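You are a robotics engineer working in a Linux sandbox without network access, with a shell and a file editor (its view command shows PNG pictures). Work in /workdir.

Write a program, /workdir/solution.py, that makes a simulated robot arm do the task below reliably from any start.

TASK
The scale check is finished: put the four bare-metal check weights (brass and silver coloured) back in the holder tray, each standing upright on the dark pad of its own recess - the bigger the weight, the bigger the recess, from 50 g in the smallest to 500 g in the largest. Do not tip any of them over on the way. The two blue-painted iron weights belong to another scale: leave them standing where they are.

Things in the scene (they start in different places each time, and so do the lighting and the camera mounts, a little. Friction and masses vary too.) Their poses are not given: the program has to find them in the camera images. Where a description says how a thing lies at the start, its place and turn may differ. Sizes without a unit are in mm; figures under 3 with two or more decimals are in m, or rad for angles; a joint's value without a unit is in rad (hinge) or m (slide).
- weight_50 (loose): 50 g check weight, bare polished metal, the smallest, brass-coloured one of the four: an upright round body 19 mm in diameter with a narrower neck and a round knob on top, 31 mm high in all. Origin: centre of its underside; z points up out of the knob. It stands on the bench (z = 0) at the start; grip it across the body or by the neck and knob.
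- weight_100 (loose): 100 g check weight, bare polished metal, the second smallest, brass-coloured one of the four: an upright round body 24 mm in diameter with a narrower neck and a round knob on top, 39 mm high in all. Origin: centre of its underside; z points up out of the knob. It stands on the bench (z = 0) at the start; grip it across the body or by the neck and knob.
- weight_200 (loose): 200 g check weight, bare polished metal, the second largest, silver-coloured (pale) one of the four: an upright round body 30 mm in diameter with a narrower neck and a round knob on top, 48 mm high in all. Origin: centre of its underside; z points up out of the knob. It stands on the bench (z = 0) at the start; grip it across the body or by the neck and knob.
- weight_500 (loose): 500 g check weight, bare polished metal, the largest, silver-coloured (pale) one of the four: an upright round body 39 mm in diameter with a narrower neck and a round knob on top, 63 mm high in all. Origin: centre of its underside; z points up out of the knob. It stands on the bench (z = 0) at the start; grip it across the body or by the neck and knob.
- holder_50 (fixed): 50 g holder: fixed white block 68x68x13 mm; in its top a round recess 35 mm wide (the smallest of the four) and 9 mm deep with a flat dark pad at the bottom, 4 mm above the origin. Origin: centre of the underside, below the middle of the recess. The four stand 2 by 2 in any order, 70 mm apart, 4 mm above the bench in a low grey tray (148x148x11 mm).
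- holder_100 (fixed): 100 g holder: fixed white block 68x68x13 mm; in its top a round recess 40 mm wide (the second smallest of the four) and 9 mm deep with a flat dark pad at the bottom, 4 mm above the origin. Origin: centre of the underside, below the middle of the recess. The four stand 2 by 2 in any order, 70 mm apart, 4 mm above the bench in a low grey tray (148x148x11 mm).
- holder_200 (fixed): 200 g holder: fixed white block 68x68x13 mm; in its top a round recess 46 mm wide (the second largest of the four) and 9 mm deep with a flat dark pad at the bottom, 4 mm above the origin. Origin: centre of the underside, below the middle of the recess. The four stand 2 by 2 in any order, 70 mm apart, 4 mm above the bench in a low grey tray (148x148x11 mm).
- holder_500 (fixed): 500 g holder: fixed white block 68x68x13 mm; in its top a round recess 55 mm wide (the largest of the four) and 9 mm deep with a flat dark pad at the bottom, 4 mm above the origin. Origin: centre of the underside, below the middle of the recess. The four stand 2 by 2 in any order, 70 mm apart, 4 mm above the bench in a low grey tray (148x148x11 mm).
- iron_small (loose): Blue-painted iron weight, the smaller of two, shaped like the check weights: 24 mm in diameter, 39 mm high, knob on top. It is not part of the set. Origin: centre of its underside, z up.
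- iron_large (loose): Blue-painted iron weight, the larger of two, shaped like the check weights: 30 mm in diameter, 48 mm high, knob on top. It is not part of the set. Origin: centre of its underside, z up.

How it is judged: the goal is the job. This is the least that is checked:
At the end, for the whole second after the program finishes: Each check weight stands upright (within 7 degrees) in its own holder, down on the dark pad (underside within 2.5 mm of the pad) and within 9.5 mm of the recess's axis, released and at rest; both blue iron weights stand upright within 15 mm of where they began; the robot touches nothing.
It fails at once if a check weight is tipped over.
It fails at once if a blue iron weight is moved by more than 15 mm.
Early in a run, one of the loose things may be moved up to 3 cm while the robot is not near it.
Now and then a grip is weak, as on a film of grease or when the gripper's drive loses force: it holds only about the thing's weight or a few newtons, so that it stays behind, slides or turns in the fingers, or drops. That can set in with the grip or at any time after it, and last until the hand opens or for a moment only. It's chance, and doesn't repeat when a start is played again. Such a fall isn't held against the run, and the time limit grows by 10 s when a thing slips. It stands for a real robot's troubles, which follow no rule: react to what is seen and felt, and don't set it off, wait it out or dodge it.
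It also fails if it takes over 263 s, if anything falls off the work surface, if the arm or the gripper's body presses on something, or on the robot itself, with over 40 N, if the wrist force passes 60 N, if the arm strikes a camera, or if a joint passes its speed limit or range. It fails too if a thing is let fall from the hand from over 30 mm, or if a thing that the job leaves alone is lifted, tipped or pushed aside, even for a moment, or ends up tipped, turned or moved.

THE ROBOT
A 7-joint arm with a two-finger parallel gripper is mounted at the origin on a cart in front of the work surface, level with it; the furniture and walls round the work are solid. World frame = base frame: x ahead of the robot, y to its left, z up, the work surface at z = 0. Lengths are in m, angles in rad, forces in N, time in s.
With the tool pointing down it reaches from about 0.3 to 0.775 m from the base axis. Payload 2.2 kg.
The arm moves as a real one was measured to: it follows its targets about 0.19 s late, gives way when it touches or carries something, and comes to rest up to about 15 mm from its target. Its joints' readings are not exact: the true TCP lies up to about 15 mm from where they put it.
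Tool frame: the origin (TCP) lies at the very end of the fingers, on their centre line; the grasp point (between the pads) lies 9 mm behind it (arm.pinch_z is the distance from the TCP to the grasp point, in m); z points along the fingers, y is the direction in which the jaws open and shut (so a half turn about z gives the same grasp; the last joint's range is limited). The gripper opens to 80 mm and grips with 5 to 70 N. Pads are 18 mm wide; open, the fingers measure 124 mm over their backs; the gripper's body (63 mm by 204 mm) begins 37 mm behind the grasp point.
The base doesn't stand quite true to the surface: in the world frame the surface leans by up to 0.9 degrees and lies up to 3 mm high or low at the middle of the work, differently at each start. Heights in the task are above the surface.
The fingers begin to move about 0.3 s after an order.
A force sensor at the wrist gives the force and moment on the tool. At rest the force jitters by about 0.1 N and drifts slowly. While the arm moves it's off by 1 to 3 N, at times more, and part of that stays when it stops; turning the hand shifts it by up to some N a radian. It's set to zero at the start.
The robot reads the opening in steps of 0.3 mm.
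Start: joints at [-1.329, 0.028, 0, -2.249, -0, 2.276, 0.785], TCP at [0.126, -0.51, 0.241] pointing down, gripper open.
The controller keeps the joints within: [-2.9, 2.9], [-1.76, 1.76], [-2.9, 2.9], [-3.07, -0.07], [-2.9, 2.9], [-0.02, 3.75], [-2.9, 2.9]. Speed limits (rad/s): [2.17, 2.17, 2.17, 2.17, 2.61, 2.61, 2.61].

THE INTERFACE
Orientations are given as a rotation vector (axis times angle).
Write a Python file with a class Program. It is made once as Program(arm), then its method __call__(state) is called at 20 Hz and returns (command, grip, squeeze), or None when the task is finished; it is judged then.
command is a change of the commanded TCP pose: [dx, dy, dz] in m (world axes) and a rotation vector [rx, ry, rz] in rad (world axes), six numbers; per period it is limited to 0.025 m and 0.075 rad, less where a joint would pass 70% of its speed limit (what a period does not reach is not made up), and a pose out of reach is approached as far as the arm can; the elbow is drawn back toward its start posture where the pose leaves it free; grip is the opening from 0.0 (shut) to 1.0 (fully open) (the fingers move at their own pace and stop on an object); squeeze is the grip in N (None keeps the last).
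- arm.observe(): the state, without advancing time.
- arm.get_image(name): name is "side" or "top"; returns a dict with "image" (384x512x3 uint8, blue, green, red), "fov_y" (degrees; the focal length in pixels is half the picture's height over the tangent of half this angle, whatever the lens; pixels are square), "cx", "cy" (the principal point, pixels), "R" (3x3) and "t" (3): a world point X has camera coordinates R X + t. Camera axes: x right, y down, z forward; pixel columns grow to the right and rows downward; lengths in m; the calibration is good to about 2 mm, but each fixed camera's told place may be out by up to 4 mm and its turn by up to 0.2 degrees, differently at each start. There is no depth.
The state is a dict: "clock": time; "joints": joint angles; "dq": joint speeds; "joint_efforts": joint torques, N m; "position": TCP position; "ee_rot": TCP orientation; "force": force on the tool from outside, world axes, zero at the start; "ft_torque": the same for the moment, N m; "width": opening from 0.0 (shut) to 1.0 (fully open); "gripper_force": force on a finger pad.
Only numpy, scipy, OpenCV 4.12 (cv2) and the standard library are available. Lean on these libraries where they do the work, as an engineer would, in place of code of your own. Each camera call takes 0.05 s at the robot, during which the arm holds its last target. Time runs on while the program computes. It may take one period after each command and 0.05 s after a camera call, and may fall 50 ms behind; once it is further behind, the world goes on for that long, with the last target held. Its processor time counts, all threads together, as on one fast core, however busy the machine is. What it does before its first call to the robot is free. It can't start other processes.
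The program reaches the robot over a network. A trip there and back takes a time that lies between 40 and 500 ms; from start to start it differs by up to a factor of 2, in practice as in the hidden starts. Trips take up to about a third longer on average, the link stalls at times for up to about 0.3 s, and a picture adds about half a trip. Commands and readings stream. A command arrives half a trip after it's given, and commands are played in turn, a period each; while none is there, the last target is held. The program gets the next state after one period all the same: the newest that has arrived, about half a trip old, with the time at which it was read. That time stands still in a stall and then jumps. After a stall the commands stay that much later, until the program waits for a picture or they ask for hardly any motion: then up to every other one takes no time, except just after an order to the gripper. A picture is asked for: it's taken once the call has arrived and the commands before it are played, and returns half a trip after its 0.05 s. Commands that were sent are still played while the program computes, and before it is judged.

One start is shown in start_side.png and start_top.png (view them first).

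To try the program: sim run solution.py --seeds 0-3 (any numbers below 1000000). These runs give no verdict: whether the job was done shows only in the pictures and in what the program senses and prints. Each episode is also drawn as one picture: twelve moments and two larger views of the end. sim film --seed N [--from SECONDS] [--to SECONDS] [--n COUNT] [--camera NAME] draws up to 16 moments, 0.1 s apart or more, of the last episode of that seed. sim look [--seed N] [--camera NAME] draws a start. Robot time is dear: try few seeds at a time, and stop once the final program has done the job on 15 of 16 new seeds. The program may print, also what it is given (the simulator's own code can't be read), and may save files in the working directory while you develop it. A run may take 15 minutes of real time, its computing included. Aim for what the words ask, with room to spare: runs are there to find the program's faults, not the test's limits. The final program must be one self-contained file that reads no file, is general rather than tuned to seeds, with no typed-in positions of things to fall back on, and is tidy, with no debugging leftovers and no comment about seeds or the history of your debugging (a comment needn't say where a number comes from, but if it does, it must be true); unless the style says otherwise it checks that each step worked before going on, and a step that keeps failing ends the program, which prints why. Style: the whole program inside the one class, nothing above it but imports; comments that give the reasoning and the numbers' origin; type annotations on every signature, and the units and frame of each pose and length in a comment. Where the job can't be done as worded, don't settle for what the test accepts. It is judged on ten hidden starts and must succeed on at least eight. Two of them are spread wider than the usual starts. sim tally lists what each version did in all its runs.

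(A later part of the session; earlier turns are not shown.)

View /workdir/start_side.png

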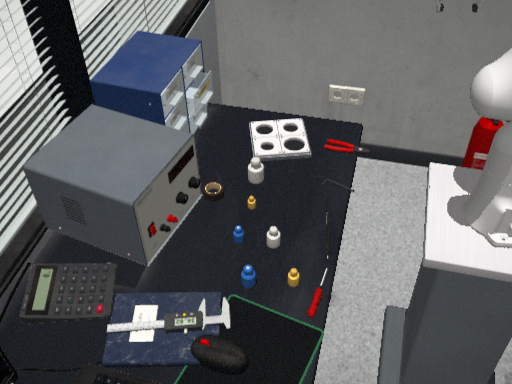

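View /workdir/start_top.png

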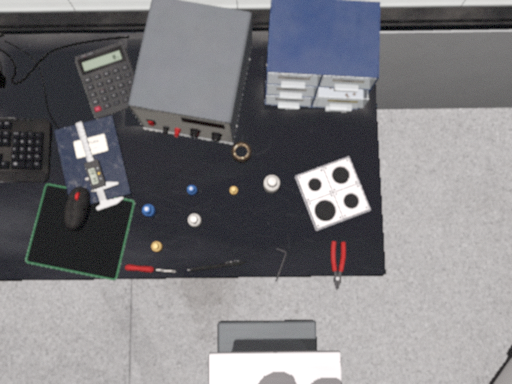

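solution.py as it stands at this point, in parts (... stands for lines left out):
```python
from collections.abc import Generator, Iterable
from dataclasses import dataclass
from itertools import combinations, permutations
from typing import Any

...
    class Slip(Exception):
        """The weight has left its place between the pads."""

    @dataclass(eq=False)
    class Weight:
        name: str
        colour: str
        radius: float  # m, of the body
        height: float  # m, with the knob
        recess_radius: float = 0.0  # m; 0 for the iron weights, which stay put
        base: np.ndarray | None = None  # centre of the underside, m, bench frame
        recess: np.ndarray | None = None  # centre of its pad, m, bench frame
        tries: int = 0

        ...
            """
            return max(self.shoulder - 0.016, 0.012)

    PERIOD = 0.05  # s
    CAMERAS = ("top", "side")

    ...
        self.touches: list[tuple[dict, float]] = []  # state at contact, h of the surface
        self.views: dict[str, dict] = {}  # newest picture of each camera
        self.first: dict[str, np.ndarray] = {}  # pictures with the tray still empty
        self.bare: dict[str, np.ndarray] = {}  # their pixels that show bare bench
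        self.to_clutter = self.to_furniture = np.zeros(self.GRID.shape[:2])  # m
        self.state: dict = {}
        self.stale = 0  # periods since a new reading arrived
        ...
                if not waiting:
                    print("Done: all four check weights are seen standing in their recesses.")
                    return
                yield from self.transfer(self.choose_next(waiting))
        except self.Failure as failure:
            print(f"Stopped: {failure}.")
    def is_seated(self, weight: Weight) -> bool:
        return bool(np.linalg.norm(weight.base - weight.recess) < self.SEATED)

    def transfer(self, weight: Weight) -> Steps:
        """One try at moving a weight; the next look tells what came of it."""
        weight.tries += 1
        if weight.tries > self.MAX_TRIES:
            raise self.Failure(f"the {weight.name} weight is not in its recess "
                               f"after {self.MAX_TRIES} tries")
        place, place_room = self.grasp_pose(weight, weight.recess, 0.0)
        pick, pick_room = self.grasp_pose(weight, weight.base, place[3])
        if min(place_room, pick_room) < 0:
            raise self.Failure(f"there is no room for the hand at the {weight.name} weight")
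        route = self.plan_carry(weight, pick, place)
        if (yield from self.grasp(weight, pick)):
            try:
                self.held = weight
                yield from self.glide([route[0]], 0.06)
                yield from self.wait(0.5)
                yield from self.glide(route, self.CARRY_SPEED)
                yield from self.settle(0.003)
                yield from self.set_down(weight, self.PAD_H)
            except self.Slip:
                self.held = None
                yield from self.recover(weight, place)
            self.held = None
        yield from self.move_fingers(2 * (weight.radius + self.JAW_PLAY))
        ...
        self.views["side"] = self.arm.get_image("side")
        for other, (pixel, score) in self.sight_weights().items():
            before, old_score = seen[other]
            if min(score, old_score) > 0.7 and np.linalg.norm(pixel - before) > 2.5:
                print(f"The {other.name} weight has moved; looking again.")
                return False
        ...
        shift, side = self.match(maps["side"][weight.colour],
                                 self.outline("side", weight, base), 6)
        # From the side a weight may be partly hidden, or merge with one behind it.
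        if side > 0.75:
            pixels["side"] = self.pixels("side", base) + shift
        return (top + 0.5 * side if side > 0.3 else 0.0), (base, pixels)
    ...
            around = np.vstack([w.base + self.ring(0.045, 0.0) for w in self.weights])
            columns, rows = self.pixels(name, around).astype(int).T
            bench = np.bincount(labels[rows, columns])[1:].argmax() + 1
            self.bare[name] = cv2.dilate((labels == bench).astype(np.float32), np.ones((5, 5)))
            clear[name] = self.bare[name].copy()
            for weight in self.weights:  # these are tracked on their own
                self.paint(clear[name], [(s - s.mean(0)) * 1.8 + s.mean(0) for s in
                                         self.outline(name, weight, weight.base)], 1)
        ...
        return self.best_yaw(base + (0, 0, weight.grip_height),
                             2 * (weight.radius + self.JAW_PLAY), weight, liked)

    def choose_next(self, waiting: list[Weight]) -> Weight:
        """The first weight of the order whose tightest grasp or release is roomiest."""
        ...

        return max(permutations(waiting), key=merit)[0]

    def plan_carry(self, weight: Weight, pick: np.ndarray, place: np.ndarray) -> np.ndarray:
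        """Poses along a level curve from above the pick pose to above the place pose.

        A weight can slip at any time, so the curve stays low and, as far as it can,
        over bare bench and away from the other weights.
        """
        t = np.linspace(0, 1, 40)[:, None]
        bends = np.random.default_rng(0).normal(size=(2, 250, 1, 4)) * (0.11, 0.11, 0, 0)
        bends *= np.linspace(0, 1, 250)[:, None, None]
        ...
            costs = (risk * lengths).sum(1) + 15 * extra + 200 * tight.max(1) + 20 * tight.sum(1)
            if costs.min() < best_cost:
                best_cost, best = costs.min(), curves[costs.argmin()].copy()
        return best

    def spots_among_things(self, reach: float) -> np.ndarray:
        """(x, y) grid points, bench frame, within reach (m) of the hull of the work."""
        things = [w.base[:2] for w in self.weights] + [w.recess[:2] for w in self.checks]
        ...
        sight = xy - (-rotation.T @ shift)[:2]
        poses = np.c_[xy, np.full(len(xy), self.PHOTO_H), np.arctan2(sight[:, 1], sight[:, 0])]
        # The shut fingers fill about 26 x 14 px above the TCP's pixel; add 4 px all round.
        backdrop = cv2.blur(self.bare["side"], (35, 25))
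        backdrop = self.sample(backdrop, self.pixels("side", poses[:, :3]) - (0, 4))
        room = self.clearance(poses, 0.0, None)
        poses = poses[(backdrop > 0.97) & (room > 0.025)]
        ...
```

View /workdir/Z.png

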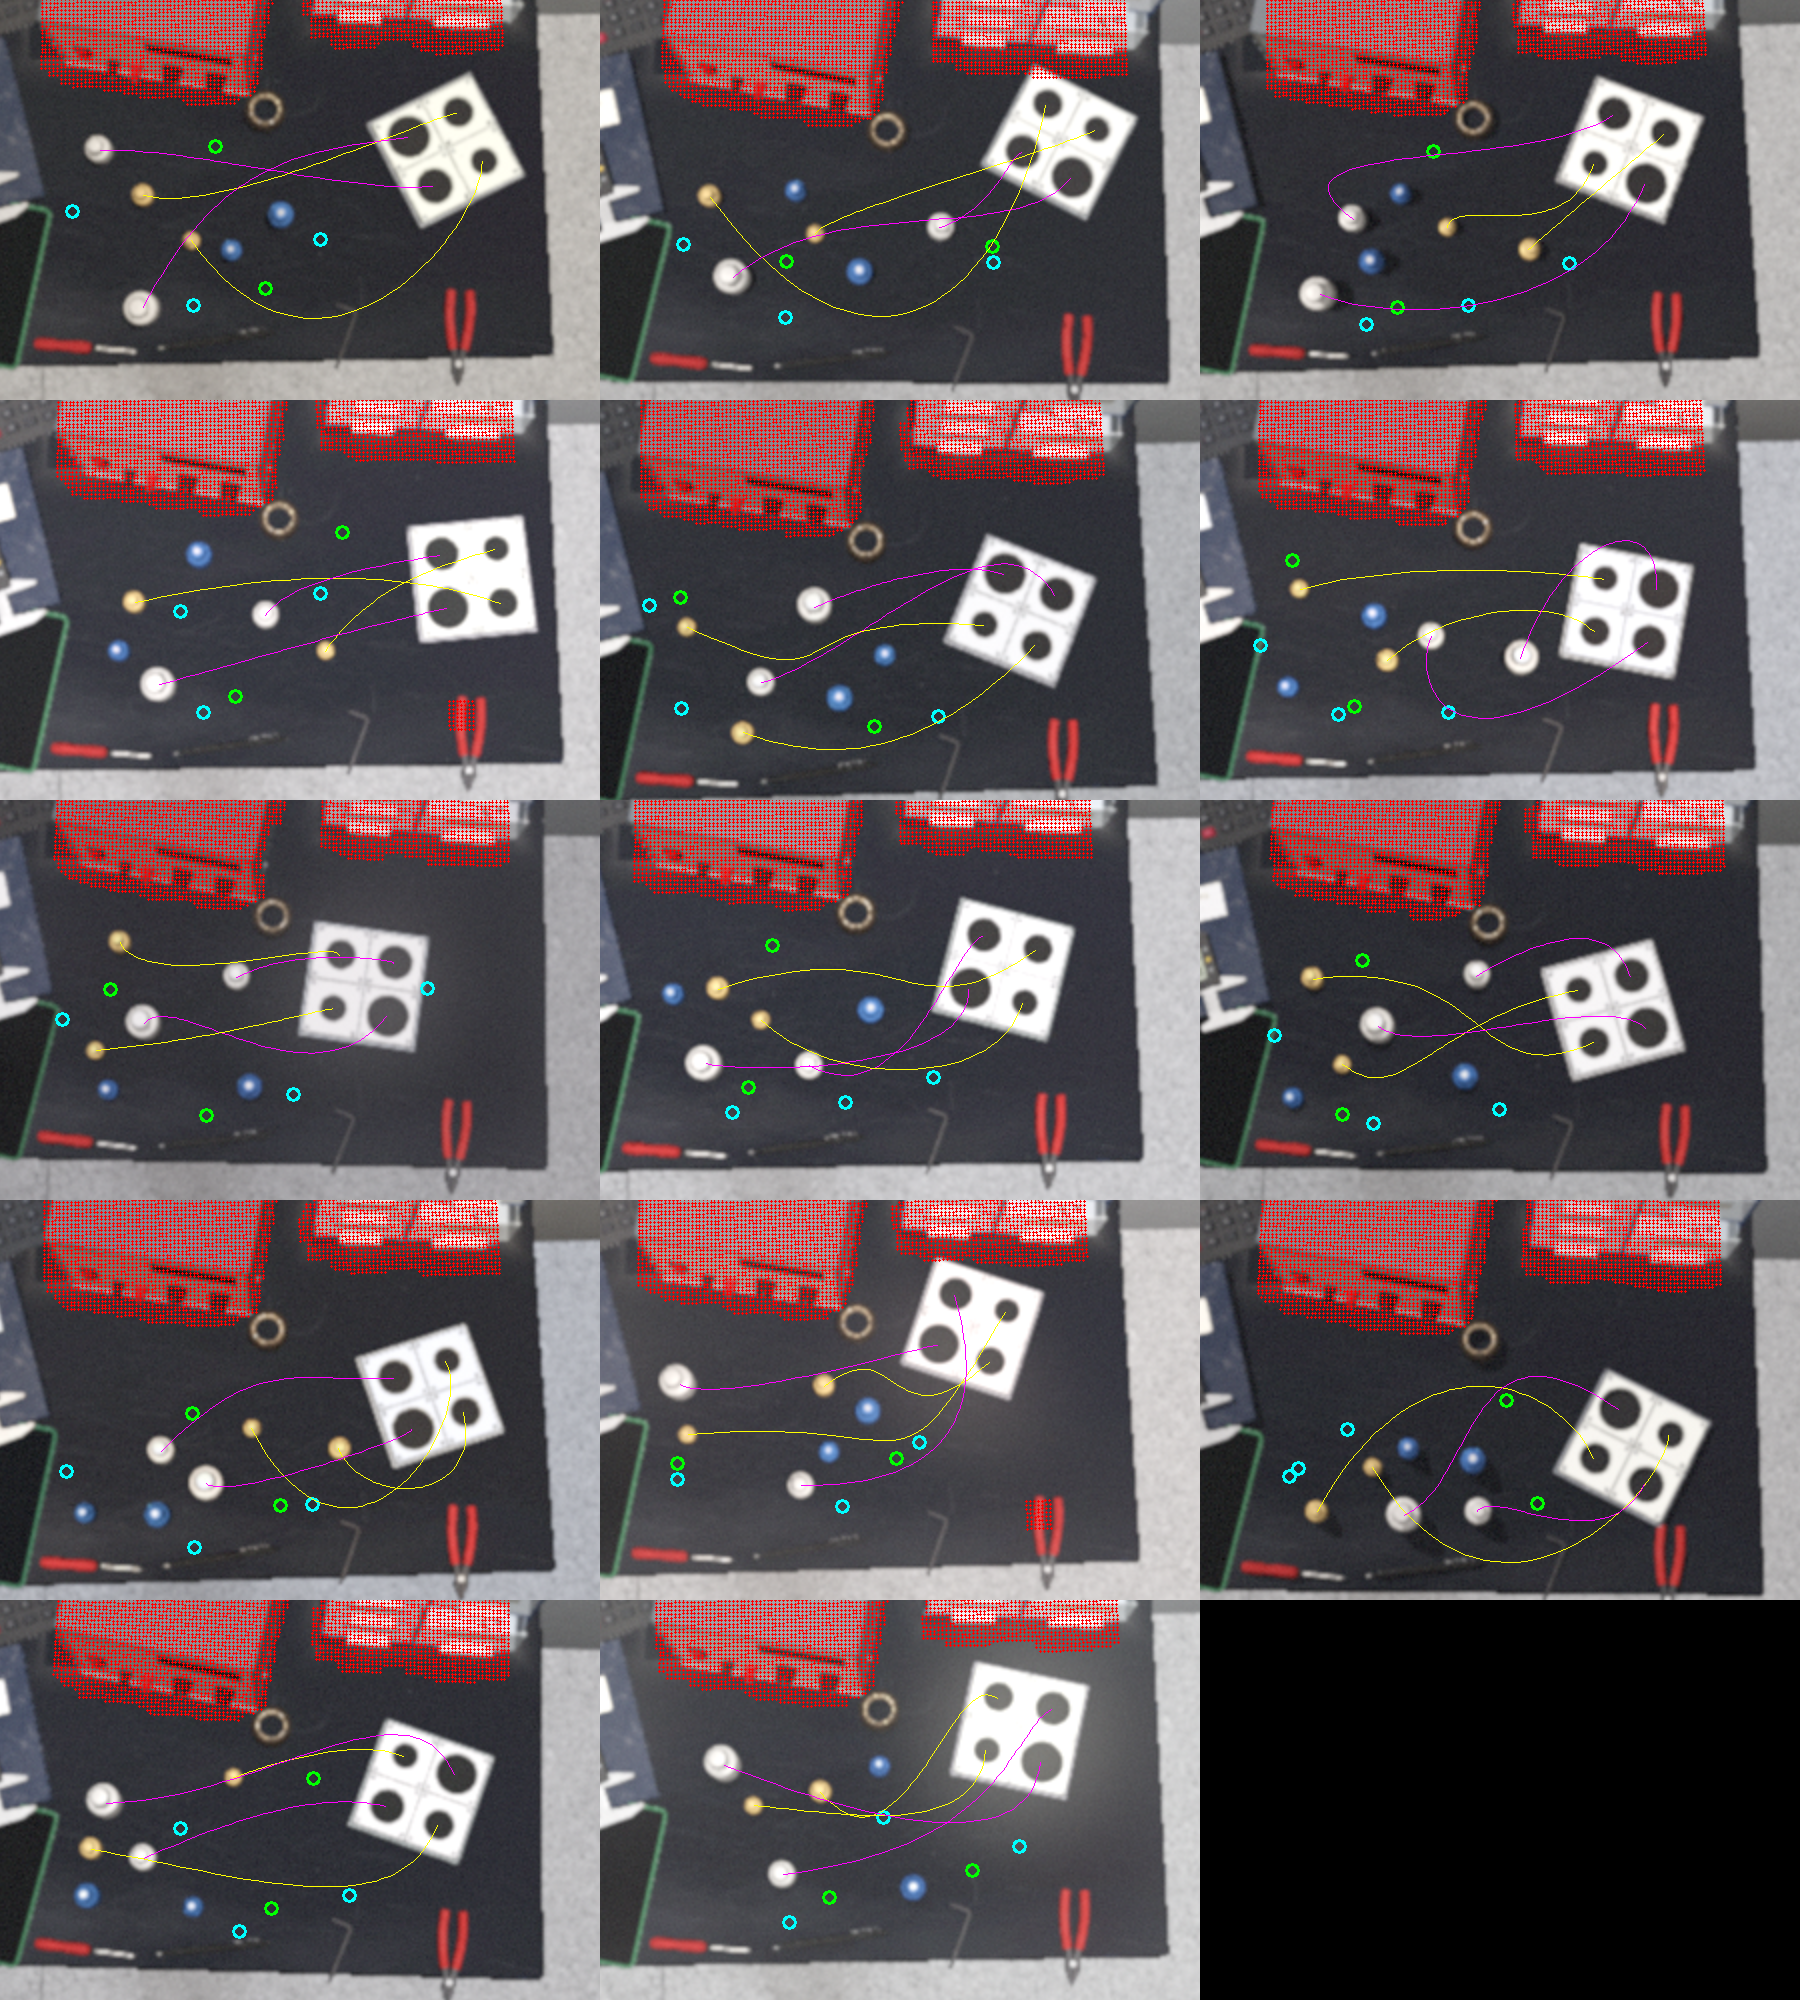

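```bash
cd /workdir; cat > ed.py <<'E'
import re
s=open('solution.py').read()
def rep(a,b):
    global s
    assert s.count(a)==1,(s.count(a),a); s=s.replace(a,b)
def func(name,new):
    global s
    m=re.search(r'    def %s\(.*?(?=\n    (def |@|# ---)|\Z)'%name,s,re.S); assert m,name
    s=s[:m.start()]+new.strip('\n')+('\n' if new else '')+s[m.end()+(0 if new else 1):]
def save(): open('solution.py','w').write(s)
E
cat > e1.py <<'E'
from ed import *
func('choose_next','''
    def choose_next(self, waiting: list[Weight]) -> tuple[Weight, Plan]:
        """The first weight, and its plan, of the order that is least risky in all."""
        actual = {w: w.base for w in waiting}

        @cache
        def plan(weight: Program.Weight, moved: frozenset) -> Program.Plan:
            for other in moved:
                other.base = other.recess
            result = self.plan_transfer(weight)
            for other in moved:
                other.base = actual[other]
            return result

        def cost(order: tuple) -> float:
            return sum(plan(w, frozenset(order[:i])).cost for i, w in enumerate(order))

        first = min(permutations(waiting), key=cost)[0]
        return first, plan(first, frozenset())

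    def plan_transfer(self, weight: Weight) -> Plan:
        place, place_room = self.grasp_pose(weight, weight.recess, 0.0)
        pick, pick_room = self.grasp_pose(weight, weight.base, place[3])
        route, cost = self.plan_carry(weight, pick, place)
        # A grasp with no room to spare counts like 8 m of carrying, 10 mm of room like 2 m.
        cost += sum(8 * (1 - room / self.MARGIN) ** 2 for room in (pick_room, place_room))
        return self.Plan(pick, place, route, min(pick_room, place_room), cost)
''')
rep('from itertools','from functools import cache\nfrom itertools')
rep('''    PERIOD = 0.05''','''    @dataclass
    class Plan:
        pick: np.ndarray  # pose
        place: np.ndarray  # pose
        route: np.ndarray  # poses of the carry
        room: float  # m; the hand's clearance at the tighter of pick and place
        cost: float  # risk, as m of carrying over bare bench

    PERIOD = 0.05''')
rep('self.transfer(self.choose_next(waiting))','self.transfer(*self.choose_next(waiting))')
rep('def transfer(self, weight: Weight)','def transfer(self, weight: Weight, plan: Plan)')
rep('''        place, place_room = self.grasp_pose(weight, weight.recess, 0.0)
        pick, pick_room = self.grasp_pose(weight, weight.base, place[3])
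        if min(place_room, pick_room) < 0:''','        if plan.room < 0:')
rep('''        route = self.plan_carry(weight, pick, place)
        if (yield from self.grasp(weight, pick)):''','        if (yield from self.grasp(weight, plan.pick)):')
rep('[route[0]]','[plan.route[0]]');rep('glide(route,','glide(plan.route,');rep('recover(weight, place)','recover(weight, plan.place)')
rep('''pick: np.ndarray, place: np.ndarray) -> np.ndarray:
        """Poses along a level curve from above the pick pose to above the place pose.''','''pick: np.ndarray,
                   place: np.ndarray) -> tuple[np.ndarray, float]:
        """Poses of a level curve from above the pick to above the place, and its cost.''')
rep('''        return best

''','''        return best, best_cost

''')
rep('np.linspace(0, 1, 40)','np.linspace(0, 1, 32)')
rep('side > 0.75','side > 0.63')
rep('min(score, old_score) > 0.7','min(score, old_score) > 0.65')
rep('''        backdrop = cv2.blur(self.bare["side"], (35, 25))
''','''        grey = self.views["side"]["image"].max(2)
        bench = np.median(self.sample(grey, self.pixels("side", poses[:, :3])))
        backdrop = cv2.blur((grey < bench + 30).astype(np.float32), (35, 25))
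''')
rep('''        self.bare: dict[str, np.ndarray] = {}  # their pixels that show bare bench
''','')
rep('''            self.bare[name] = cv2.dilate((labels == bench).astype(np.float32), np.ones((5, 5)))
            clear[name] = self.bare[name].copy()
''','''            clear[name] = cv2.dilate((labels == bench).astype(np.float32), np.ones((5, 5)))
''')
save()
E
python3 e1.py
cat > dbg_tail.py <<'E'

import pickle, time, os, traceback
Base=Program
class Spy:
    def __init__(s,arm,o): s.a=arm; s.o=o
    def get_image(s,n):
        v=s.a.get_image(n); s.o.shots.append((n,v,s.o.state,s.o.errors.copy())); return v
class Program(Base):
    def __init__(s,arm):
        s.shots=[];s.log=[];s.ev=[]; super().__init__(Spy(arm,s)); np.set_printoptions(precision=1,suppress=True,linewidth=200)
    def P(s,*a): print('%.1f'%s.state['clock'],*a)
    def __call__(s,st):
        try: r=super().__call__(st)
        except Exception: print(traceback.format_exc()); r=None
        s.log.append((st,s.goal.copy(),s.trim.copy(),s.miss(),s.gap))
        if r is None:
            n='/workdir/ex/r_%d.pk'%(time.time()*10%1e7); print(n)
            pickle.dump(dict(log=s.log,shots=s.shots,errors=s.errors,lm=s.landmarks,si=s.sightings,to=s.touches,rec=[w.recess for w in s.checks]),open(n,'wb'))
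        return r
    def find_fingers(s,st):
        px,sc=super().find_fingers(st); s.P('fingers %.2f'%sc,px-s.project('side',st['position']+s.jacobian(st)@s.errors[:6]),st['position']*1e3); return px,sc
    def calibrate(s):
        yield from super().calibrate()
        T=lambda st:st['position']+s.jacobian(st)@s.errors[:6]
        s.P('cal',s.errors*1e3,'off',s.offset*1e3,'\n    res px',np.ravel([px-s.project('side',T(st)) for st,px in s.sightings]),'touch',np.array([T(st)[2]-s.surface_z(T(st))-h for st,h in s.touches])*1e3)
    def look(s):
        old=[w.base.copy() for w in s.weights]
        super().look()
        s.P('look',*['%s:%s'%(w.name,(w.base-w.recess)[:2]*1e3) for w in s.checks if w.base[2]>0],*['MOVED %s %s'%(w.name,(w.base-o)*1e3) for w,o in zip(s.weights,old) if w.base[2]==0 and np.linalg.norm(w.base-o)>.0015])
    def transfer(s,w,p):
        s.P('>>',w.name,'pick',p.pick[:2]*1e3,'yaw %d/%d room %d h %d'%(np.degrees(p.pick[3]),np.degrees(p.place[3]),p.room*1e3,(p.route[0,2]-w.grip_height)*1e3)); yield from super().transfer(w,p)
    def settle(s,t):
        c=s.state['clock']; yield from super().settle(t)
        if s.state['clock']-c>3 or VERB: s.P('  settle %.1fs'%(s.state['clock']-c),s.miss()*1e3)
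    def descend(s,h,v):
        r=yield from super().descend(h,v)
        if r: s.P('  contact h %.1f'%((s.goal[2]-s.miss()[2])*1e3),'exp %.1f'%((s.held.grip_height+.008)*1e3) if s.held else '',s.miss()*1e3,s.state['force'])
        return r
    def move_fingers(s,g):
        m=s.miss(); f=s.state['force']; yield from super().move_fingers(g)
        if g==0 or VERB: s.P('  fingers w %.1f F %.0f'%(s.state['width']*80,s.state['gripper_force']),m*1e3,f,s.state['force'])
E
cat > go.sh <<'E'
(cat solution.py; echo "VERB=${2:-0}"; cat dbg_tail.py) > dbg.py; sim run dbg.py --seeds $1
E
time sh go.sh 0 1
```

```text
seed 0: ran (91.95 s, 3.56 s of it while the program computed)
  peaks (forces smoothed over 0.04 s; joint_speed as a share of its limit): {'wrist_N': 19.61, 'joint_speed': 0.48}
  printed:
    7.6   contact h 25.0  [ -0.3  -0.1 -11.   -1.7   0.4   0. ] [-3.3 -0.1  3.6]
    13.0   contact h -0.2  [ -0.1   0.2 -10.6   4.1  -0.5   0.4] [-5.  -1.   9.6]
    18.5 fingers 0.69 [-1.   0.8] [494.9 -50.8  51.4]
    22.4 fingers 0.72 [ 0.3 -0.2] [412.8 186.   53.5]
    27.7   contact h -0.6  [ -0.2   0.1 -11.4   1.   -0.2  -1.8] [-3.1 -0.8  4.6]
    31.7 fingers 0.74 [0.2 1. ] [504.3 334.6  56.8]
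    32.5 cal [ 4.9  9.4  3.  -2.6  3.4  1.9  1.   0.   1.2  0.  -1.7 -2.1 -2.   0.1 -1.5  1.6  1.6  1.1  0.1 -1.4  9.2] off [-5.8  0.7 -6.4] 
        res px [ 0.  -0.   0.  -0.4 -0.   0.3] touch [ 0.1  0.  -0.1]
    35.1 look MOVED 100 g [ 9.5 13.   0. ]
    35.1 >> 50 g pick [515.  164.2] yaw 70/0 room 18 h 30
    44.2   settle 1.9s [ 0.7  1.  -1.5  5.2 -1.6 -0.6]
    46.0   settle 0.7s [-0.1  0.2 -0.1  1.6 -0.2 -3.4]
    47.2   fingers w 17.1 F 40 [-0.1  0.2 -0.1  1.6 -0.2 -3.4] [-1.4 -1.9 -0. ] [-1.7 -2.1  0.6]
    52.5   settle 0.8s [  1.5  -0.5   2.9  12.9  12.3 -15.9]
    55.5   contact h 20.6 exp 20.0 [ -0.1   0.2 -13.2  -2.2  -8.3   0.3] [-2.5 -0.2  4.2]
    57.0   fingers w 37.0 F 5 [ -0.3   0.2 -13.1  -2.3  -8.2   0.2] [-3.  -0.   6.1] [-6.1  3.2  9.4]
    59.9 look 50 g:[ 1.4 -0.5]
    59.9 >> 100 g pick [570.8 310.4] yaw 29/0 room 7 h 35
    67.8   settle 2.0s [ 0.6  0.8 -1.5  2.9 -2.3  1.1]
    69.9   settle 0.8s [-0.1 -0.3  0.3 -1.3 -1.4 -0.2]
    71.2   fingers w 21.9 F 40 [-0.1 -0.3  0.3 -1.3 -1.4 -0.2] [-1.2 -1.4  0.3] [-1.9 -1.3  0.8]
    78.1   settle 1.6s [ 0.6 -1.5  2.2  2.8  7.2  8.6]
    82.2   contact h 20.5 exp 20.0 [ -1.    0.8 -18.2   0.2  -0.8  -9.9] [-2.5 -0.6  4.1]
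    83.7   fingers w 42.0 F 4 [ -2.1   1.  -18.1   1.1   4.7  -9.8] [-2.9 -0.4  6.1] [-5.4  2.7  8.5]
    Stopped: the 100 g weight is not seen standing upright.
    /workdir/ex/r_2143658.pk
seed 0 drawn, picture: /workdir/pics/film_16_0.png
1 run

real	2m4.558s
user	0m0.041s
sys	0m0.023s
```

View /workdir/pics/film_16_0.png

```bash
cd /workdir; cat > lg.py <<'E'
import pickle,sys,numpy as np
np.set_printoptions(precision=1,suppress=True,linewidth=200)
d=pickle.load(open(sys.argv[1],'rb'))
for st,g,tr,m,gap in [l for l in d['log'] if float(sys.argv[2])<l[0]['clock']<float(sys.argv[3])][::int(sys.argv[4])]:
    print('%.2f'%st['clock'],'goal',g*[1e3,1e3,1e3,57.3],'h %.1f'%((g[2]-m[2])*1e3),'miss',m*1e3,'trim',tr[:3]*1e3,'F',st['force'],'w %.1f gf %.0f'%(st['width']*80,st['gripper_force']))
E
python3 lg.py ex/r_2143658.pk 4.5 8.6 3;  python3 lg.py ex/r_2143658.pk 41 58 4
```

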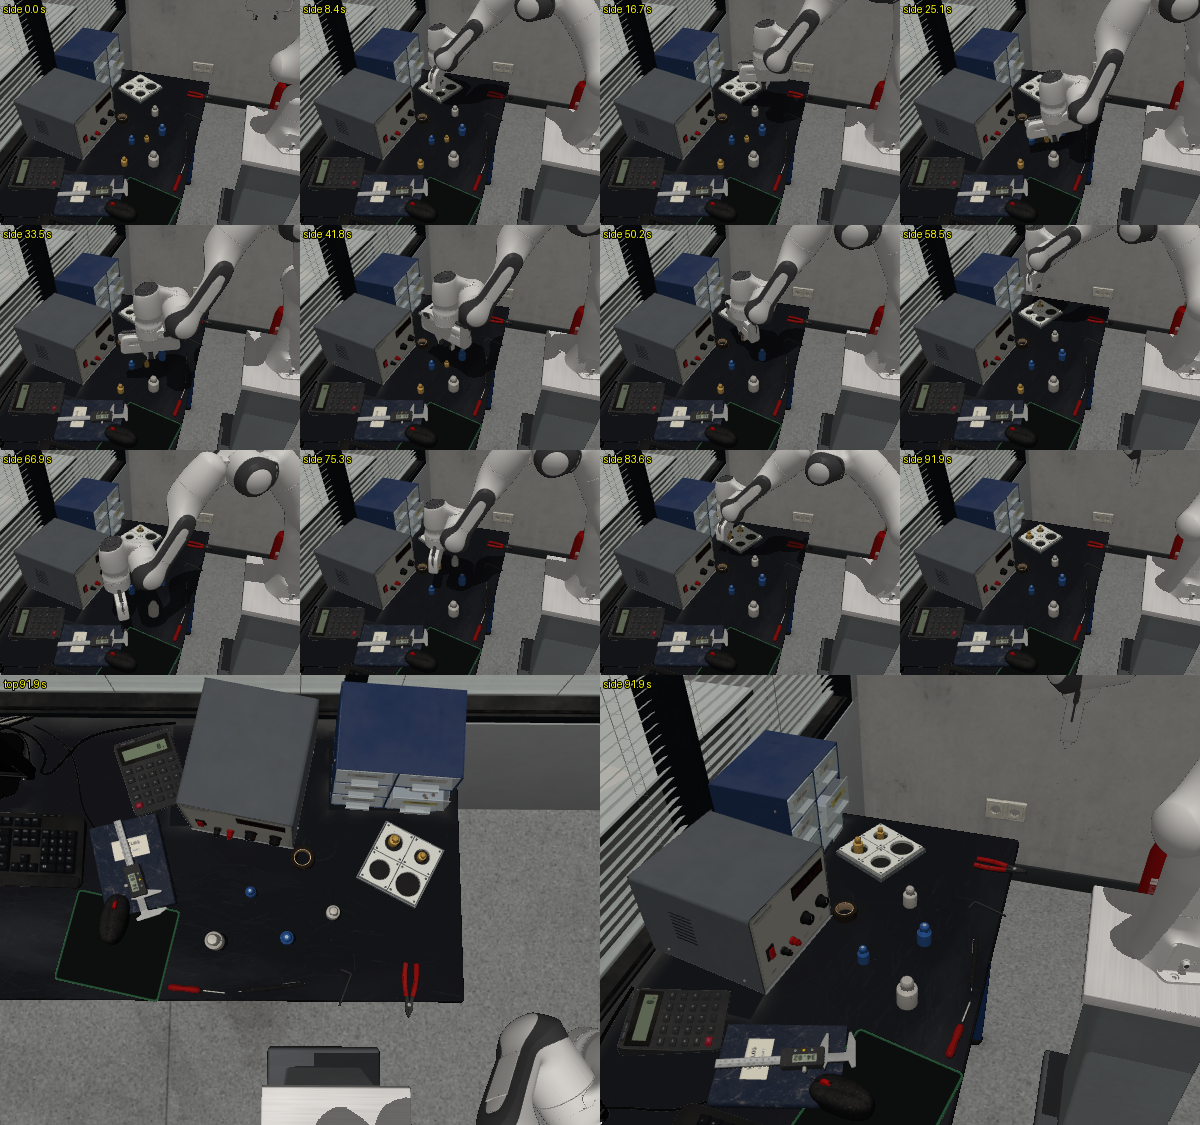

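```text
4.53 goal [ 635.5 -144.9   51.8    0. ] h 105.4 miss [  2.2  -3.4 -53.7  -3.3  13.6  15. ] trim [0. 0. 0.] F [-1.2 -0.4 -0. ] w 0.5 gf 0
4.68 goal [ 635.5 -144.9   43.2    0. ] h 96.3 miss [  4.8  -0.4 -53.1   2.   -0.2  11.4] trim [0. 0. 0.] F [-1.9 -1.5  0.8] w 0.5 gf 0
4.81 goal [ 635.5 -144.9   41.     0. ] h 84.8 miss [  6.5  -0.1 -43.8   4.8  -9.7   9.5] trim [0. 0. 0.] F [-1.7 -1.2  0.2] w 0.5 gf 0
4.97 goal [ 635.5 -144.9   41.     0. ] h 65.8 miss [  7.2  -0.6 -24.8   7.3 -12.9   6.7] trim [0. 0. 0.] F [-1.6 -1.  -0.4] w 0.5 gf 0
5.12 goal [ 635.5 -144.9   41.     0. ] h 51.7 miss [  7.4  -0.7 -10.7   8.3 -15.    5.1] trim [0. 0. 0.] F [-2.  -0.7 -0.6] w 0.5 gf 0
5.27 goal [ 635.5 -144.9   41.     0. ] h 43.7 miss [  6.9  -0.5  -2.7   7.8 -16.3   4.8] trim [0. 0. 0.] F [-1.3 -1.1 -0.3] w 0.5 gf 0
5.42 goal [ 635.5 -144.9   39.2    0. ] h 42.6 miss [  5.8  -0.1  -3.4   7.8 -16.1   4.8] trim [ 0.9 -0.   0. ] F [-1.6 -0.7 -0. ] w 0.5 gf 0
5.58 goal [ 635.5 -144.9   37.4    0. ] h 43.1 miss [  4.6  -0.   -5.7   7.7 -14.8   4.8] trim [ 1.7 -0.   0. ] F [-1.4 -0.7 -0.2] w 0.5 gf 0
5.72 goal [ 635.5 -144.9   35.6    0. ] h 43.0 miss [  4.3  -0.   -7.4   7.4 -15.1   4.7] trim [ 2.3 -0.   0. ] F [-1.5 -0.6 -0.2] w 0.5 gf 0
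5.87 goal [ 635.5 -144.9   33.8    0. ] h 42.7 miss [  4.1  -0.1  -8.9   7.  -14.3   4.4] trim [ 2.9 -0.1  0. ] F [-1.5 -0.7  0. ] w 0.5 gf 0
6.03 goal [ 635.5 -144.9   32.     0. ] h 42.3 miss [  3.6  -0.  -10.3   6.2 -12.1   3.7] trim [ 3.5 -0.1  0. ] F [-1.4 -0.5  0.1] w 0.5 gf 0
6.17 goal [ 635.5 -144.9   30.2    0. ] h 41.0 miss [  3.3  -0.1 -10.8   5.   -9.9   3. ] trim [ 4.  -0.1  0. ] F [-1.5 -0.6  0.1] w 0.5 gf 0
6.33 goal [ 635.5 -144.9   28.4    0. ] h 39.1 miss [  3.   -0.2 -10.7   3.7  -7.9   2.3] trim [ 4.5 -0.1  0. ] F [-1.6 -0.9  0.2] w 0.5 gf 0
6.47 goal [ 635.5 -144.9   26.6    0. ] h 37.2 miss [  2.5  -0.2 -10.6   2.3  -6.    1.6] trim [ 4.9 -0.1  0. ] F [-1.7 -0.3  0.3] w 0.5 gf 0
6.62 goal [ 635.5 -144.9   24.8    0. ] h 35.5 miss [  2.   -0.2 -10.7   1.2  -4.4   1.1] trim [ 5.2 -0.2  0. ] F [-1.6 -0.4  0.1] w 0.5 gf 0
6.78 goal [ 635.5 -144.9   23.     0. ] h 33.6 miss [  1.4  -0.2 -10.6   0.2  -3.    0.6] trim [ 5.4 -0.2  0. ] F [-1.6 -0.7  0. ] w 0.5 gf 0
6.92 goal [ 635.5 -144.9   21.2    0. ] h 31.9 miss [  1.   -0.2 -10.7  -0.5  -1.9   0.2] trim [ 5.6 -0.2  0. ] F [-1.9 -0.5  0.2] w 0.5 gf 0
7.07 goal [ 635.5 -144.9   19.4    0. ] h 30.2 miss [  0.6  -0.1 -10.8  -1.1  -1.1  -0. ] trim [ 5.7 -0.2  0. ] F [-1.7 -0.6  0.1] w 0.5 gf 0
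7.22 goal [ 635.5 -144.9   17.6    0. ] h 28.3 miss [  0.3  -0.1 -10.7  -1.5  -0.5  -0.2] trim [ 5.8 -0.3  0. ] F [-1.5 -0.4  0. ] w 0.5 gf 0
7.38 goal [ 635.5 -144.9   15.8    0. ] h 26.5 miss [  0.1  -0.1 -10.7  -1.7  -0.1  -0.3] trim [ 5.8 -0.3  0. ] F [-1.1 -0.6 -0.1] w 0.5 gf 0
7.51 goal [ 635.5 -144.9   14.     0. ] h 24.9 miss [ -0.1  -0.1 -10.9  -1.8   0.1  -0.4] trim [ 5.8 -0.3  0. ] F [-3.5  0.2  5.9] w 0.5 gf 4
7.67 goal [ 635.5 -144.9   19.5    0. ] h 24.9 miss [-0.2 -0.1 -5.4 -1.6  0.2  0.5] trim [ 5.8 -0.3  0. ] F [-4.3  0.2  5. ] w 0.5 gf 3
7.82 goal [ 635.5 -144.9   33.4    0. ] h 24.8 miss [-0.3 -0.1  8.6 -1.5  0.   1.2] trim [ 5.8 -0.3  0. ] F [-5.7  0.6  7.5] w 0.5 gf 4
7.97 goal [ 635.5 -144.9   54.6    0. ] h 24.8 miss [-0.3 -0.1 29.8 -1.2 -0.2  1.9] trim [ 5.8 -0.3  0. ] F [-7.   0.6  9.3] w 0.5 gf 5
8.12 goal [ 635.5 -144.9   76.8    0. ] h 24.9 miss [-0.3 -0.1 51.8 -1.3 -0.   2. ] trim [ 5.8 -0.3  0. ] F [-5.8  0.4  5.7] w 0.5 gf 3
8.26 goal [ 635.5 -144.9   96.2    0. ] h 25.7 miss [-1.2  0.  70.4 -1.5  1.9  1.1] trim [ 5.8 -0.3  0. ] F [-1.3 -0.7 -0.3] w 0.5 gf 0
8.43 goal [ 635.5 -144.9  107.2    0. ] h 35.0 miss [-6.8  1.1 72.3  0.8 17.6 -0. ] trim [ 5.8 -0.3  0. ] F [-1.7 -0.9 -0.6] w 0.5 gf 0
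8.57 goal [ 633.8 -143.8  110.     0.4] h 51.3 miss [-11.9   3.   58.7   3.5  28.9   6.4] trim [ 5.2 -0.3  0. ] F [-1.4 -1.  -1.1] w 0.5 gf 0
41.44 goal [515.  164.2 107.9  70. ] h 110.3 miss [  0.1  -0.   -2.4 -10.5  15.9  14.9] trim [0. 0. 0.] F [-1.1 -1.9 -0.1] w 37.0 gf 0
41.64 goal [515.  164.2  95.3  70. ] h 110.2 miss [  0.3  -0.3 -14.9 -10.3  16.   14.4] trim [0. 0. 0.] F [-1.2 -2.   0.1] w 37.0 gf 0
41.83 goal [515.  164.2  73.5  70. ] h 110.1 miss [  0.3  -0.2 -36.6 -10.1  16.   14.4] trim [0. 0. 0.] F [-1.3 -2.  -0. ] w 37.0 gf 0
42.04 goal [515.  164.2  51.7  70. ] h 106.9 miss [  1.4   0.8 -55.1  -6.7  10.7  14.3] trim [0. 0. 0.] F [-0.9 -2.3  0.2] w 37.0 gf 0
42.25 goal [515.  164.2  39.1  70. ] h 93.2 miss [  4.7   1.9 -54.1  -1.7  -4.7  14.5] trim [0. 0. 0.] F [-0.5 -2.3  0.7] w 37.0 gf 0
42.42 goal [515.  164.2  37.   70. ] h 74.4 miss [  5.7   2.  -37.4  -3.   -7.6  15.3] trim [0. 0. 0.] F [-1.3 -2.2  0.2] w 37.0 gf 0
42.64 goal [515.  164.2  37.   70. ] h 51.1 miss [  6.3   2.1 -14.1  -3.8 -11.5  16.1] trim [0. 0. 0.] F [-1.1 -2.4 -0.4] w 37.0 gf 0
42.84 goal [515.  164.2  37.   70. ] h 40.1 miss [  5.6   1.9  -3.1  -2.6 -14.   16. ] trim [0. 0. 0.] F [-1.  -1.9 -0. ] w 37.0 gf 0
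43.04 goal [515.  164.2  37.   70. ] h 39.3 miss [  4.    1.5  -2.3  -1.2 -12.3  15.3] trim [ 0.9  0.3 -0.4] F [-1.4 -1.9  0.1] w 37.0 gf 0
43.24 goal [515.  164.2  37.   70. ] h 39.7 miss [  3.1   1.4  -2.7   0.2 -10.2  14. ] trim [ 1.6  0.6 -1. ] F [-1.4 -2.1  0.1] w 37.0 gf 0
43.43 goal [515.  164.2  37.   70. ] h 39.8 miss [ 2.8  1.6 -2.8  1.8 -9.3 11.8] trim [ 2.2  0.9 -1.5] F [-1.2 -1.9  0. ] w 37.0 gf 0
43.63 goal [515.  164.2  37.   70. ] h 40.0 miss [ 2.3  1.5 -3.   3.3 -7.6  8.5] trim [ 2.7  1.2 -2.1] F [-1.4 -2.2  0.1] w 37.0 gf 0
43.83 goal [515.  164.2  37.   70. ] h 39.8 miss [ 1.7  1.3 -2.8  4.1 -5.2  5. ] trim [ 3.1  1.5 -2.7] F [-1.3 -1.9  0.3] w 37.0 gf 0
44.04 goal [515.  164.2  37.   70. ] h 39.1 miss [ 1.2  1.1 -2.1  4.7 -3.   1.7] trim [ 3.2  1.6 -2.9] F [-1.2 -2.4  0.2] w 37.0 gf 0
44.24 goal [515.  164.2  35.8  70. ] h 38.5 miss [ 0.7  1.  -2.8  5.2 -1.6 -0.6] trim [ 3.4  1.8 -3.2] F [-1.3 -2.3  0.1] w 37.0 gf 0
44.43 goal [515.  164.2  30.7  70. ] h 38.1 miss [ 0.4  0.9 -7.4  5.5 -0.4 -2.3] trim [ 3.5  2.  -3.2] F [-1.3 -2.1 -0. ] w 37.0 gf 0
44.62 goal [515.  164.2  25.7  70. ] h 37.8 miss [  0.2   1.  -12.1   6.2   0.4  -3.8] trim [ 3.5  2.2 -3.2] F [-1.5 -2.5  0.1] w 37.0 gf 0
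44.83 goal [515.  164.2  20.7  70. ] h 37.2 miss [ -0.1   0.9 -16.5   6.5   1.6  -5.1] trim [ 3.5  2.4 -3.2] F [-1.5 -2.   0. ] w 37.0 gf 0
45.04 goal [515.  164.2  15.7  70. ] h 33.1 miss [  0.1   0.9 -17.4   6.3   2.7  -6. ] trim [ 3.5  2.6 -3.2] F [-1.  -2.2  0.1] w 37.0 gf 0
45.25 goal [515.  164.2  12.   70. ] h 27.5 miss [  0.2   0.8 -15.5   5.7   2.4  -6.1] trim [ 3.5  2.7 -3.2] F [-1.2 -2.  -0. ] w 37.0 gf 0
45.44 goal [515.  164.2  12.   70. ] h 22.6 miss [  0.2   0.7 -10.6   4.3   1.9  -5.5] trim [ 3.5  2.7 -3.2] F [-1.4 -2.4 -0.1] w 37.0 gf 0
45.64 goal [515.  164.2  12.   70. ] h 17.7 miss [ 0.2  0.4 -5.7  2.8  1.3 -4.4] trim [ 3.5  2.7 -3.2] F [-1.4 -1.9 -0.1] w 37.0 gf 0
45.83 goal [515.  164.2  12.   70. ] h 13.4 miss [ 0.2  0.3 -1.4  1.7  0.3 -3.6] trim [ 3.6  2.7 -3.5] F [-1.1 -2.3 -0.1] w 37.0 gf 0
46.04 goal [515.  164.2  12.   70. ] h 12.1 miss [-0.2  0.2 -0.1  1.5 -0.1 -3.3] trim [ 3.6  2.8 -3.6] F [-1.1 -2.1 -0.2] w 37.0 gf 0
46.24 goal [515.  164.2  12.   70. ] h 12.4 miss [-0.6 -0.  -0.4  1.2  0.6 -3.3] trim [ 3.6  2.8 -3.6] F [-1.3 -2.2  0.2] w 37.0 gf 0
46.44 goal [515.  164.2  12.   70. ] h 12.4 miss [-0.6 -0.1 -0.4  1.   0.6 -2.9] trim [ 3.6  2.8 -3.6] F [-1.3 -2.   0.2] w 37.0 gf 0
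46.64 goal [515.  164.2  12.   70. ] h 12.3 miss [-0.6 -0.1 -0.3  0.8  0.4 -2.5] trim [ 3.6  2.8 -3.6] F [-1.3 -2.3  0.1] w 37.0 gf 0
46.85 goal [515.  164.2  12.   70. ] h 12.3 miss [-0.6 -0.1 -0.3  0.8  0.4 -2.4] trim [ 3.6  2.8 -3.6] F [-1.3 -2.1  0. ] w 25.4 gf 0
47.03 goal [515.  164.2  12.   70. ] h 12.3 miss [-0.6 -0.1 -0.3  0.7  0.3 -2.4] trim [ 3.6  2.8 -3.6] F [-1.4 -2.   0.4] w 17.1 gf 40
47.23 goal [515.  164.2  12.4  70. ] h 12.3 miss [-0.6 -0.1  0.1  0.7  0.3 -2.4] trim [ 3.6  2.8 -3.6] F [-1.7 -2.1  0.6] w 17.1 gf 40
47.44 goal [515.  164.2  17.3  70. ] h 12.3 miss [-0.6 -0.1  5.   0.7  0.3 -2.4] trim [ 3.6  2.8 -3.6] F [-1.4 -2.1  0.5] w 17.1 gf 40
47.64 goal [515.  164.2  27.4  70. ] h 12.3 miss [-0.6 -0.1 15.1  0.7  0.3 -2.4] trim [ 3.6  2.8 -3.6] F [-1.2 -2.1  0.4] w 17.1 gf 40
47.84 goal [515.  164.2  37.6  70. ] h 12.4 miss [-0.9 -0.2 25.2  0.5  0.7 -2.4] trim [ 3.6  2.8 -3.6] F [-1.3 -1.9 -0.4] w 17.1 gf 40
48.04 goal [515.  164.2  42.5  70. ] h 13.8 miss [-2.9 -0.9 28.7 -1.   4.7 -2.5] trim [ 3.6  2.8 -3.6] F [-1.  -2.1 -0.4] w 17.1 gf 40
48.24 goal [515.  164.2  42.8  70. ] h 20.4 miss [-6.8 -2.1 22.4 -4.7 16.5 -2.6] trim [ 3.6  2.8 -3.6] F [-1.4 -2.4 -0.6] w 17.1 gf 40
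48.45 goal [515.  164.2  42.8  70. ] h 29.7 miss [-10.6  -3.3  13.1  -7.6  27.   -2.6] trim [ 3.6  2.8 -3.6] F [-0.9 -1.9 -0.5] w 17.1 gf 40
48.63 goal [515.5 163.5  42.8  69.8] h 33.8 miss [-11.1  -4.4   9.1  -7.8  28.6  -5.6] trim [ 3.2  2.5 -3.6] F [-1.1 -2.4 -0.4] w 17.1 gf 40
48.85 goal [522.1 153.2  42.8  67.4] h 34.1 miss [ -4.5 -14.6   8.8  -7.1  28.7 -48.4] trim [ 2.1  1.6 -3.6] F [-1.1 -2.  -0.6] w 17.1 gf 40
49.04 goal [534.2 131.   42.8  62.4] h 34.2 miss [   7.6  -36.6    8.6   -5.8   28.8 -134.8] trim [ 1.4  1.1 -3.6] F [-1.1 -1.9 -0.3] w 17.1 gf 40
49.24 goal [545.3 105.5  42.8  57.2] h 34.2 miss [  18.3  -58.5    8.6   -3.3   26.4 -216.3] trim [ 0.9  0.7 -3.6] F [-1.4 -1.2 -0.4] w 17.1 gf 40
49.44 goal [554.8  79.4  42.8  52.1] h 34.3 miss [  23.9  -69.4    8.6    2.    23.6 -261.9] trim [ 0.6  0.5 -3.6] F [-1.4 -2.  -0.1] w 17.1 gf 40
49.65 goal [563.1  52.8  42.8  47.1] h 37.0 miss [  22.7  -69.7    5.9    7.1   21.6 -262.3] trim [ 0.4  0.3 -3.6] F [-1.6 -1.  -0.3] w 17.1 gf 40
49.83 goal [570.6  25.9  42.8  42.2] h 40.1 miss [  21.6  -72.3    2.7    9.3   20.9 -267.8] trim [ 0.3  0.2 -3.6] F [-1.3 -1.9 -0.2] w 17.1 gf 40
50.04 goal [577.7  -1.   42.8  37.4] h 42.5 miss [  20.1  -70.4    0.4   10.6   20.  -255.6] trim [ 0.2  0.1 -3.6] F [-1.  -1.2 -0.6] w 17.1 gf 40
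50.25 goal [584.6 -28.   42.8  32.6] h 42.5 miss [  19.6  -69.9    0.3   12.    18.6 -249.4] trim [ 0.1  0.1 -3.6] F [-1.1 -1.5  0. ] w 17.1 gf 40
50.44 goal [591.8 -54.9  42.8  27.8] h 42.3 miss [  20.2  -71.1    0.5   13.3   17.3 -252.1] trim [ 0.1  0.1 -3.6] F [-1.4 -1.3 -0.4] w 17.1 gf 40
50.64 goal [599.5 -81.7  42.8  22.9] h 42.5 miss [  21.3  -71.     0.3   14.4   16.  -253.2] trim [ 0.   0.  -3.6] F [-2.2 -1.2 -0.9] w 17.1 gf 40
50.73 goal [ 608.1 -108.2   42.8   18. ] h 42.7 miss [  26.9  -85.3    0.1   15.2   15.1 -301.5] trim [ 0.   0.  -3.6] F [-1.5 -0.8  0.2] w 17.1 gf 40
51.04 goal [ 618.1 -134.2   42.8   12.9] h 43.0 miss [  26.6  -70.2   -0.2   16.1   13.6 -261.5] trim [ 0.   0.  -3.6] F [-1.5 -1.7 -0.7] w 17.1 gf 40
51.25 goal [ 629.8 -159.4   42.8    7.6] h 42.8 miss [  32.4  -75.     0.1   16.3   12.6 -287.2] trim [ 0.   0.  -3.6] F [-1.4 -0.7 -0.4] w 17.1 gf 40
51.44 goal [ 642.5 -181.2   42.8    2.6] h 43.3 miss [  38.   -75.    -0.4   16.9   11.2 -295.9] trim [ 0.   0.  -3.6] F [-0.9 -0.7 -0.7] w 17.1 gf 40
51.64 goal [ 649.4 -191.2   42.8    0.2] h 43.9 miss [  35.9  -58.1   -1.    17.1   10.1 -249.6] trim [ 0.   0.  -3.6] F [-1.5 -1.2 -0.1] w 17.1 gf 40
51.84 goal [ 649.9 -191.9   42.8    0. ] h 44.1 miss [  25.6  -33.5   -1.3   16.5    9.2 -160.5] trim [ 0.   0.  -3.6] F [-2.2 -1.3 -0.8] w 17.1 gf 40
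52.04 goal [ 649.9 -191.9   42.8    0. ] h 43.9 miss [ 13.5 -12.1  -1.   16.5   8.9 -77.5] trim [ 0.   0.  -3.6] F [-1.5 -1.1 -0.5] w 17.1 gf 40
52.24 goal [ 649.9 -191.9   42.8    0. ] h 42.2 miss [  5.1  -0.4   0.7  17.8   9.6 -31.1] trim [ 0.3 -0.  -3.6] F [-1.6 -0.8 -0.6] w 17.1 gf 40
52.44 goal [ 649.9 -191.9   42.8    0. ] h 40.2 miss [  2.    0.6   2.6  16.   11.3 -18.4] trim [ 0.8  0.2 -3.2] F [-1.3 -1.  -0.2] w 17.1 gf 40
52.62 goal [ 649.9 -191.9   41.     0. ] h 39.8 miss [  1.2  -1.2   1.2  10.1  13.3 -14.1] trim [ 1.1  0.1 -3. ] F [-1.4 -0.7 -0.4] w 17.1 gf 40
52.84 goal [ 649.9 -191.9   38.6    0. ] h 39.8 miss [ 0.7 -1.6 -1.1  4.  14.8 -9.4] trim [ 1.3 -0.3 -3. ] F [-1.3 -0.6 -0.5] w 17.1 gf 40
53.04 goal [ 649.9 -191.9   36.2    0. ] h 40.3 miss [ 0.3 -1.6 -4.   0.  13.3 -5.1] trim [ 1.4 -0.6 -3. ] F [-1.4 -0.7 -0.6] w 17.1 gf 40
53.24 goal [ 649.9 -191.9   33.8    0. ] h 39.9 miss [ 0.3 -1.7 -6.1 -2.9 11.1 -1.9] trim [ 1.4 -0.9 -3. ] F [-1.2 -0.7 -0.3] w 17.1 gf 40
53.44 goal [ 649.9 -191.9   31.4    0. ] h 37.6 miss [ 0.4 -1.5 -6.2 -4.4  8.1  0.5] trim [ 1.5 -1.2 -3. ] F [-1.5 -0.5 -0.4] w 17.1 gf 40
53.63 goal [ 649.9 -191.9   29.     0. ] h 35.0 miss [ 0.4 -1.2 -6.  -4.7  5.3  1.8] trim [ 1.6 -1.5 -3. ] F [-1.5 -0.5 -0.2] w 17.1 gf 40
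53.84 goal [ 649.9 -191.9   26.6    0. ] h 32.5 miss [ 0.2 -0.9 -5.8 -4.5  2.8  2.5] trim [ 1.6 -1.7 -3. ] F [-1.6 -0.8 -0.3] w 17.1 gf 40
54.05 goal [ 649.9 -191.9   24.2    0. ] h 30.0 miss [ 0.2 -0.5 -5.8 -3.9  0.4  2.7] trim [ 1.7 -1.8 -3. ] F [-1.5 -0.7 -0.1] w 17.1 gf 40
54.24 goal [ 649.9 -191.9   21.8    0. ] h 27.8 miss [ 0.2 -0.3 -6.  -3.4 -1.8  2.5] trim [ 1.7 -1.9 -3. ] F [-1.6 -0.5  0. ] w 17.1 gf 40
54.43 goal [ 649.9 -191.9   19.4    0. ] h 25.6 miss [ 0.4 -0.2 -6.2 -3.  -4.1  2.1] trim [ 1.8 -1.9 -3. ] F [-1.4 -0.1  0. ] w 17.1 gf 40
54.64 goal [ 649.9 -191.9   17.     0. ] h 23.2 miss [ 0.6 -0.1 -6.2 -2.9 -6.6  1.6] trim [ 1.9 -2.  -3. ] F [-1.5 -0.6 -0.1] w 17.1 gf 40
54.84 goal [ 649.9 -191.9   14.6    0. ] h 21.0 miss [ 0.8 -0.1 -6.4 -3.  -8.9  1.1] trim [ 2. -2. -3.] F [-1.4 -0.6 -0.5] w 17.1 gf 40
55.04 goal [ 649.9 -191.9   12.2    0. ] h 20.8 miss [ 0.4  0.1 -8.5 -2.6 -8.7  0.7] trim [ 2.1 -2.  -3. ] F [-2.2 -0.3  1.5] w 17.1 gf 40
55.24 goal [ 649.9 -191.9    9.8    0. ] h 20.7 miss [  0.2   0.1 -10.8  -2.4  -8.5   0.5] trim [ 2.2 -2.  -3. ] F [-2.3 -0.   2.8] w 17.1 gf 40
55.44 goal [ 649.9 -191.9    7.4    0. ] h 20.6 miss [ -0.1   0.2 -13.2  -2.2  -8.3   0.3] trim [ 2.2 -1.9 -3. ] F [-2.5 -0.2  4. ] w 17.1 gf 40
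55.64 goal [ 649.9 -191.9    7.4    0. ] h 20.6 miss [ -0.2   0.2 -13.1  -2.2  -8.2   0.2] trim [ 2.2 -1.9 -3. ] F [-2.6  0.   5.3] w 17.1 gf 40
55.84 goal [ 649.9 -191.9    7.4    0. ] h 20.5 miss [ -0.3   0.2 -13.1  -2.3  -8.2   0.2] trim [ 2.2 -1.9 -3. ] F [-2.8  0.   6.6] w 17.1 gf 40
56.04 goal [ 649.9 -191.9    7.4    0. ] h 20.5 miss [ -0.3   0.2 -13.   -2.4  -8.3   0.2] trim [ 2.2 -1.9 -3. ] F [-3.2  0.1  7.3] w 17.1 gf 40
56.25 goal [ 649.9 -191.9    7.4    0. ] h 20.5 miss [ -0.3   0.2 -13.   -2.4  -8.2   0.2] trim [ 2.2 -1.9 -3. ] F [-3.4  0.1  7.2] w 17.1 gf 40
56.44 goal [ 649.9 -191.9    7.4    0. ] h 20.5 miss [ -0.3   0.3 -13.   -2.3  -8.3   0.2] trim [ 2.2 -1.9 -3. ] F [-3.2  0.2  7.3] w 17.1 gf 40
56.64 goal [ 649.9 -191.9    7.4    0. ] h 18.2 miss [ -0.2  -2.3 -10.7  -5.4 -11.5   0.2] trim [ 2.2 -1.9 -3. ] F [-0.2  0.3  1.4] w 30.4 gf 0
56.83 goal [ 649.9 -191.9    7.4    0. ] h 17.8 miss [ -1.   -4.6 -10.4  -6.8 -11.5   1.8] trim [ 2.2 -1.9 -3. ] F [-7.1  3.7 11.9] w 36.7 gf 6
57.05 goal [ 649.9 -191.9    8.4    0. ] h 17.8 miss [ -1.   -4.7  -9.5  -6.8 -11.5   3.3] trim [ 2.2 -1.9 -3. ] F [-6.1  3.2  9.4] w 37.0 gf 5
57.24 goal [ 649.9 -191.9   21.2    0. ] h 17.8 miss [ -1.   -4.7   3.4  -6.4 -11.7   3.2] trim [ 2.2 -1.9 -3. ] F [-6.1  2.9  8.9] w 37.0 gf 4
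57.43 goal [ 649.9 -191.9   47.7    0. ] h 17.8 miss [ -1.   -4.7  29.9  -6.  -11.8   3. ] trim [ 2.2 -1.9 -3. ] F [-5.9  3.3  9. ] w 37.0 gf 4
57.63 goal [ 649.9 -191.9   77.     0. ] h 17.8 miss [ -1.   -4.7  59.2  -6.  -11.8   2.9] trim [ 2.2 -1.9 -3. ] F [-5.7  3.   8.1] w 37.0 gf 4
57.84 goal [ 649.9 -191.9  100.8    0. ] h 19.2 miss [-1.8 -3.  81.7 -3.9 -9.4  2.8] trim [ 2.2 -1.9 -3. ] F [-1.7 -0.6 -0.6] w 37.0 gf 0
```

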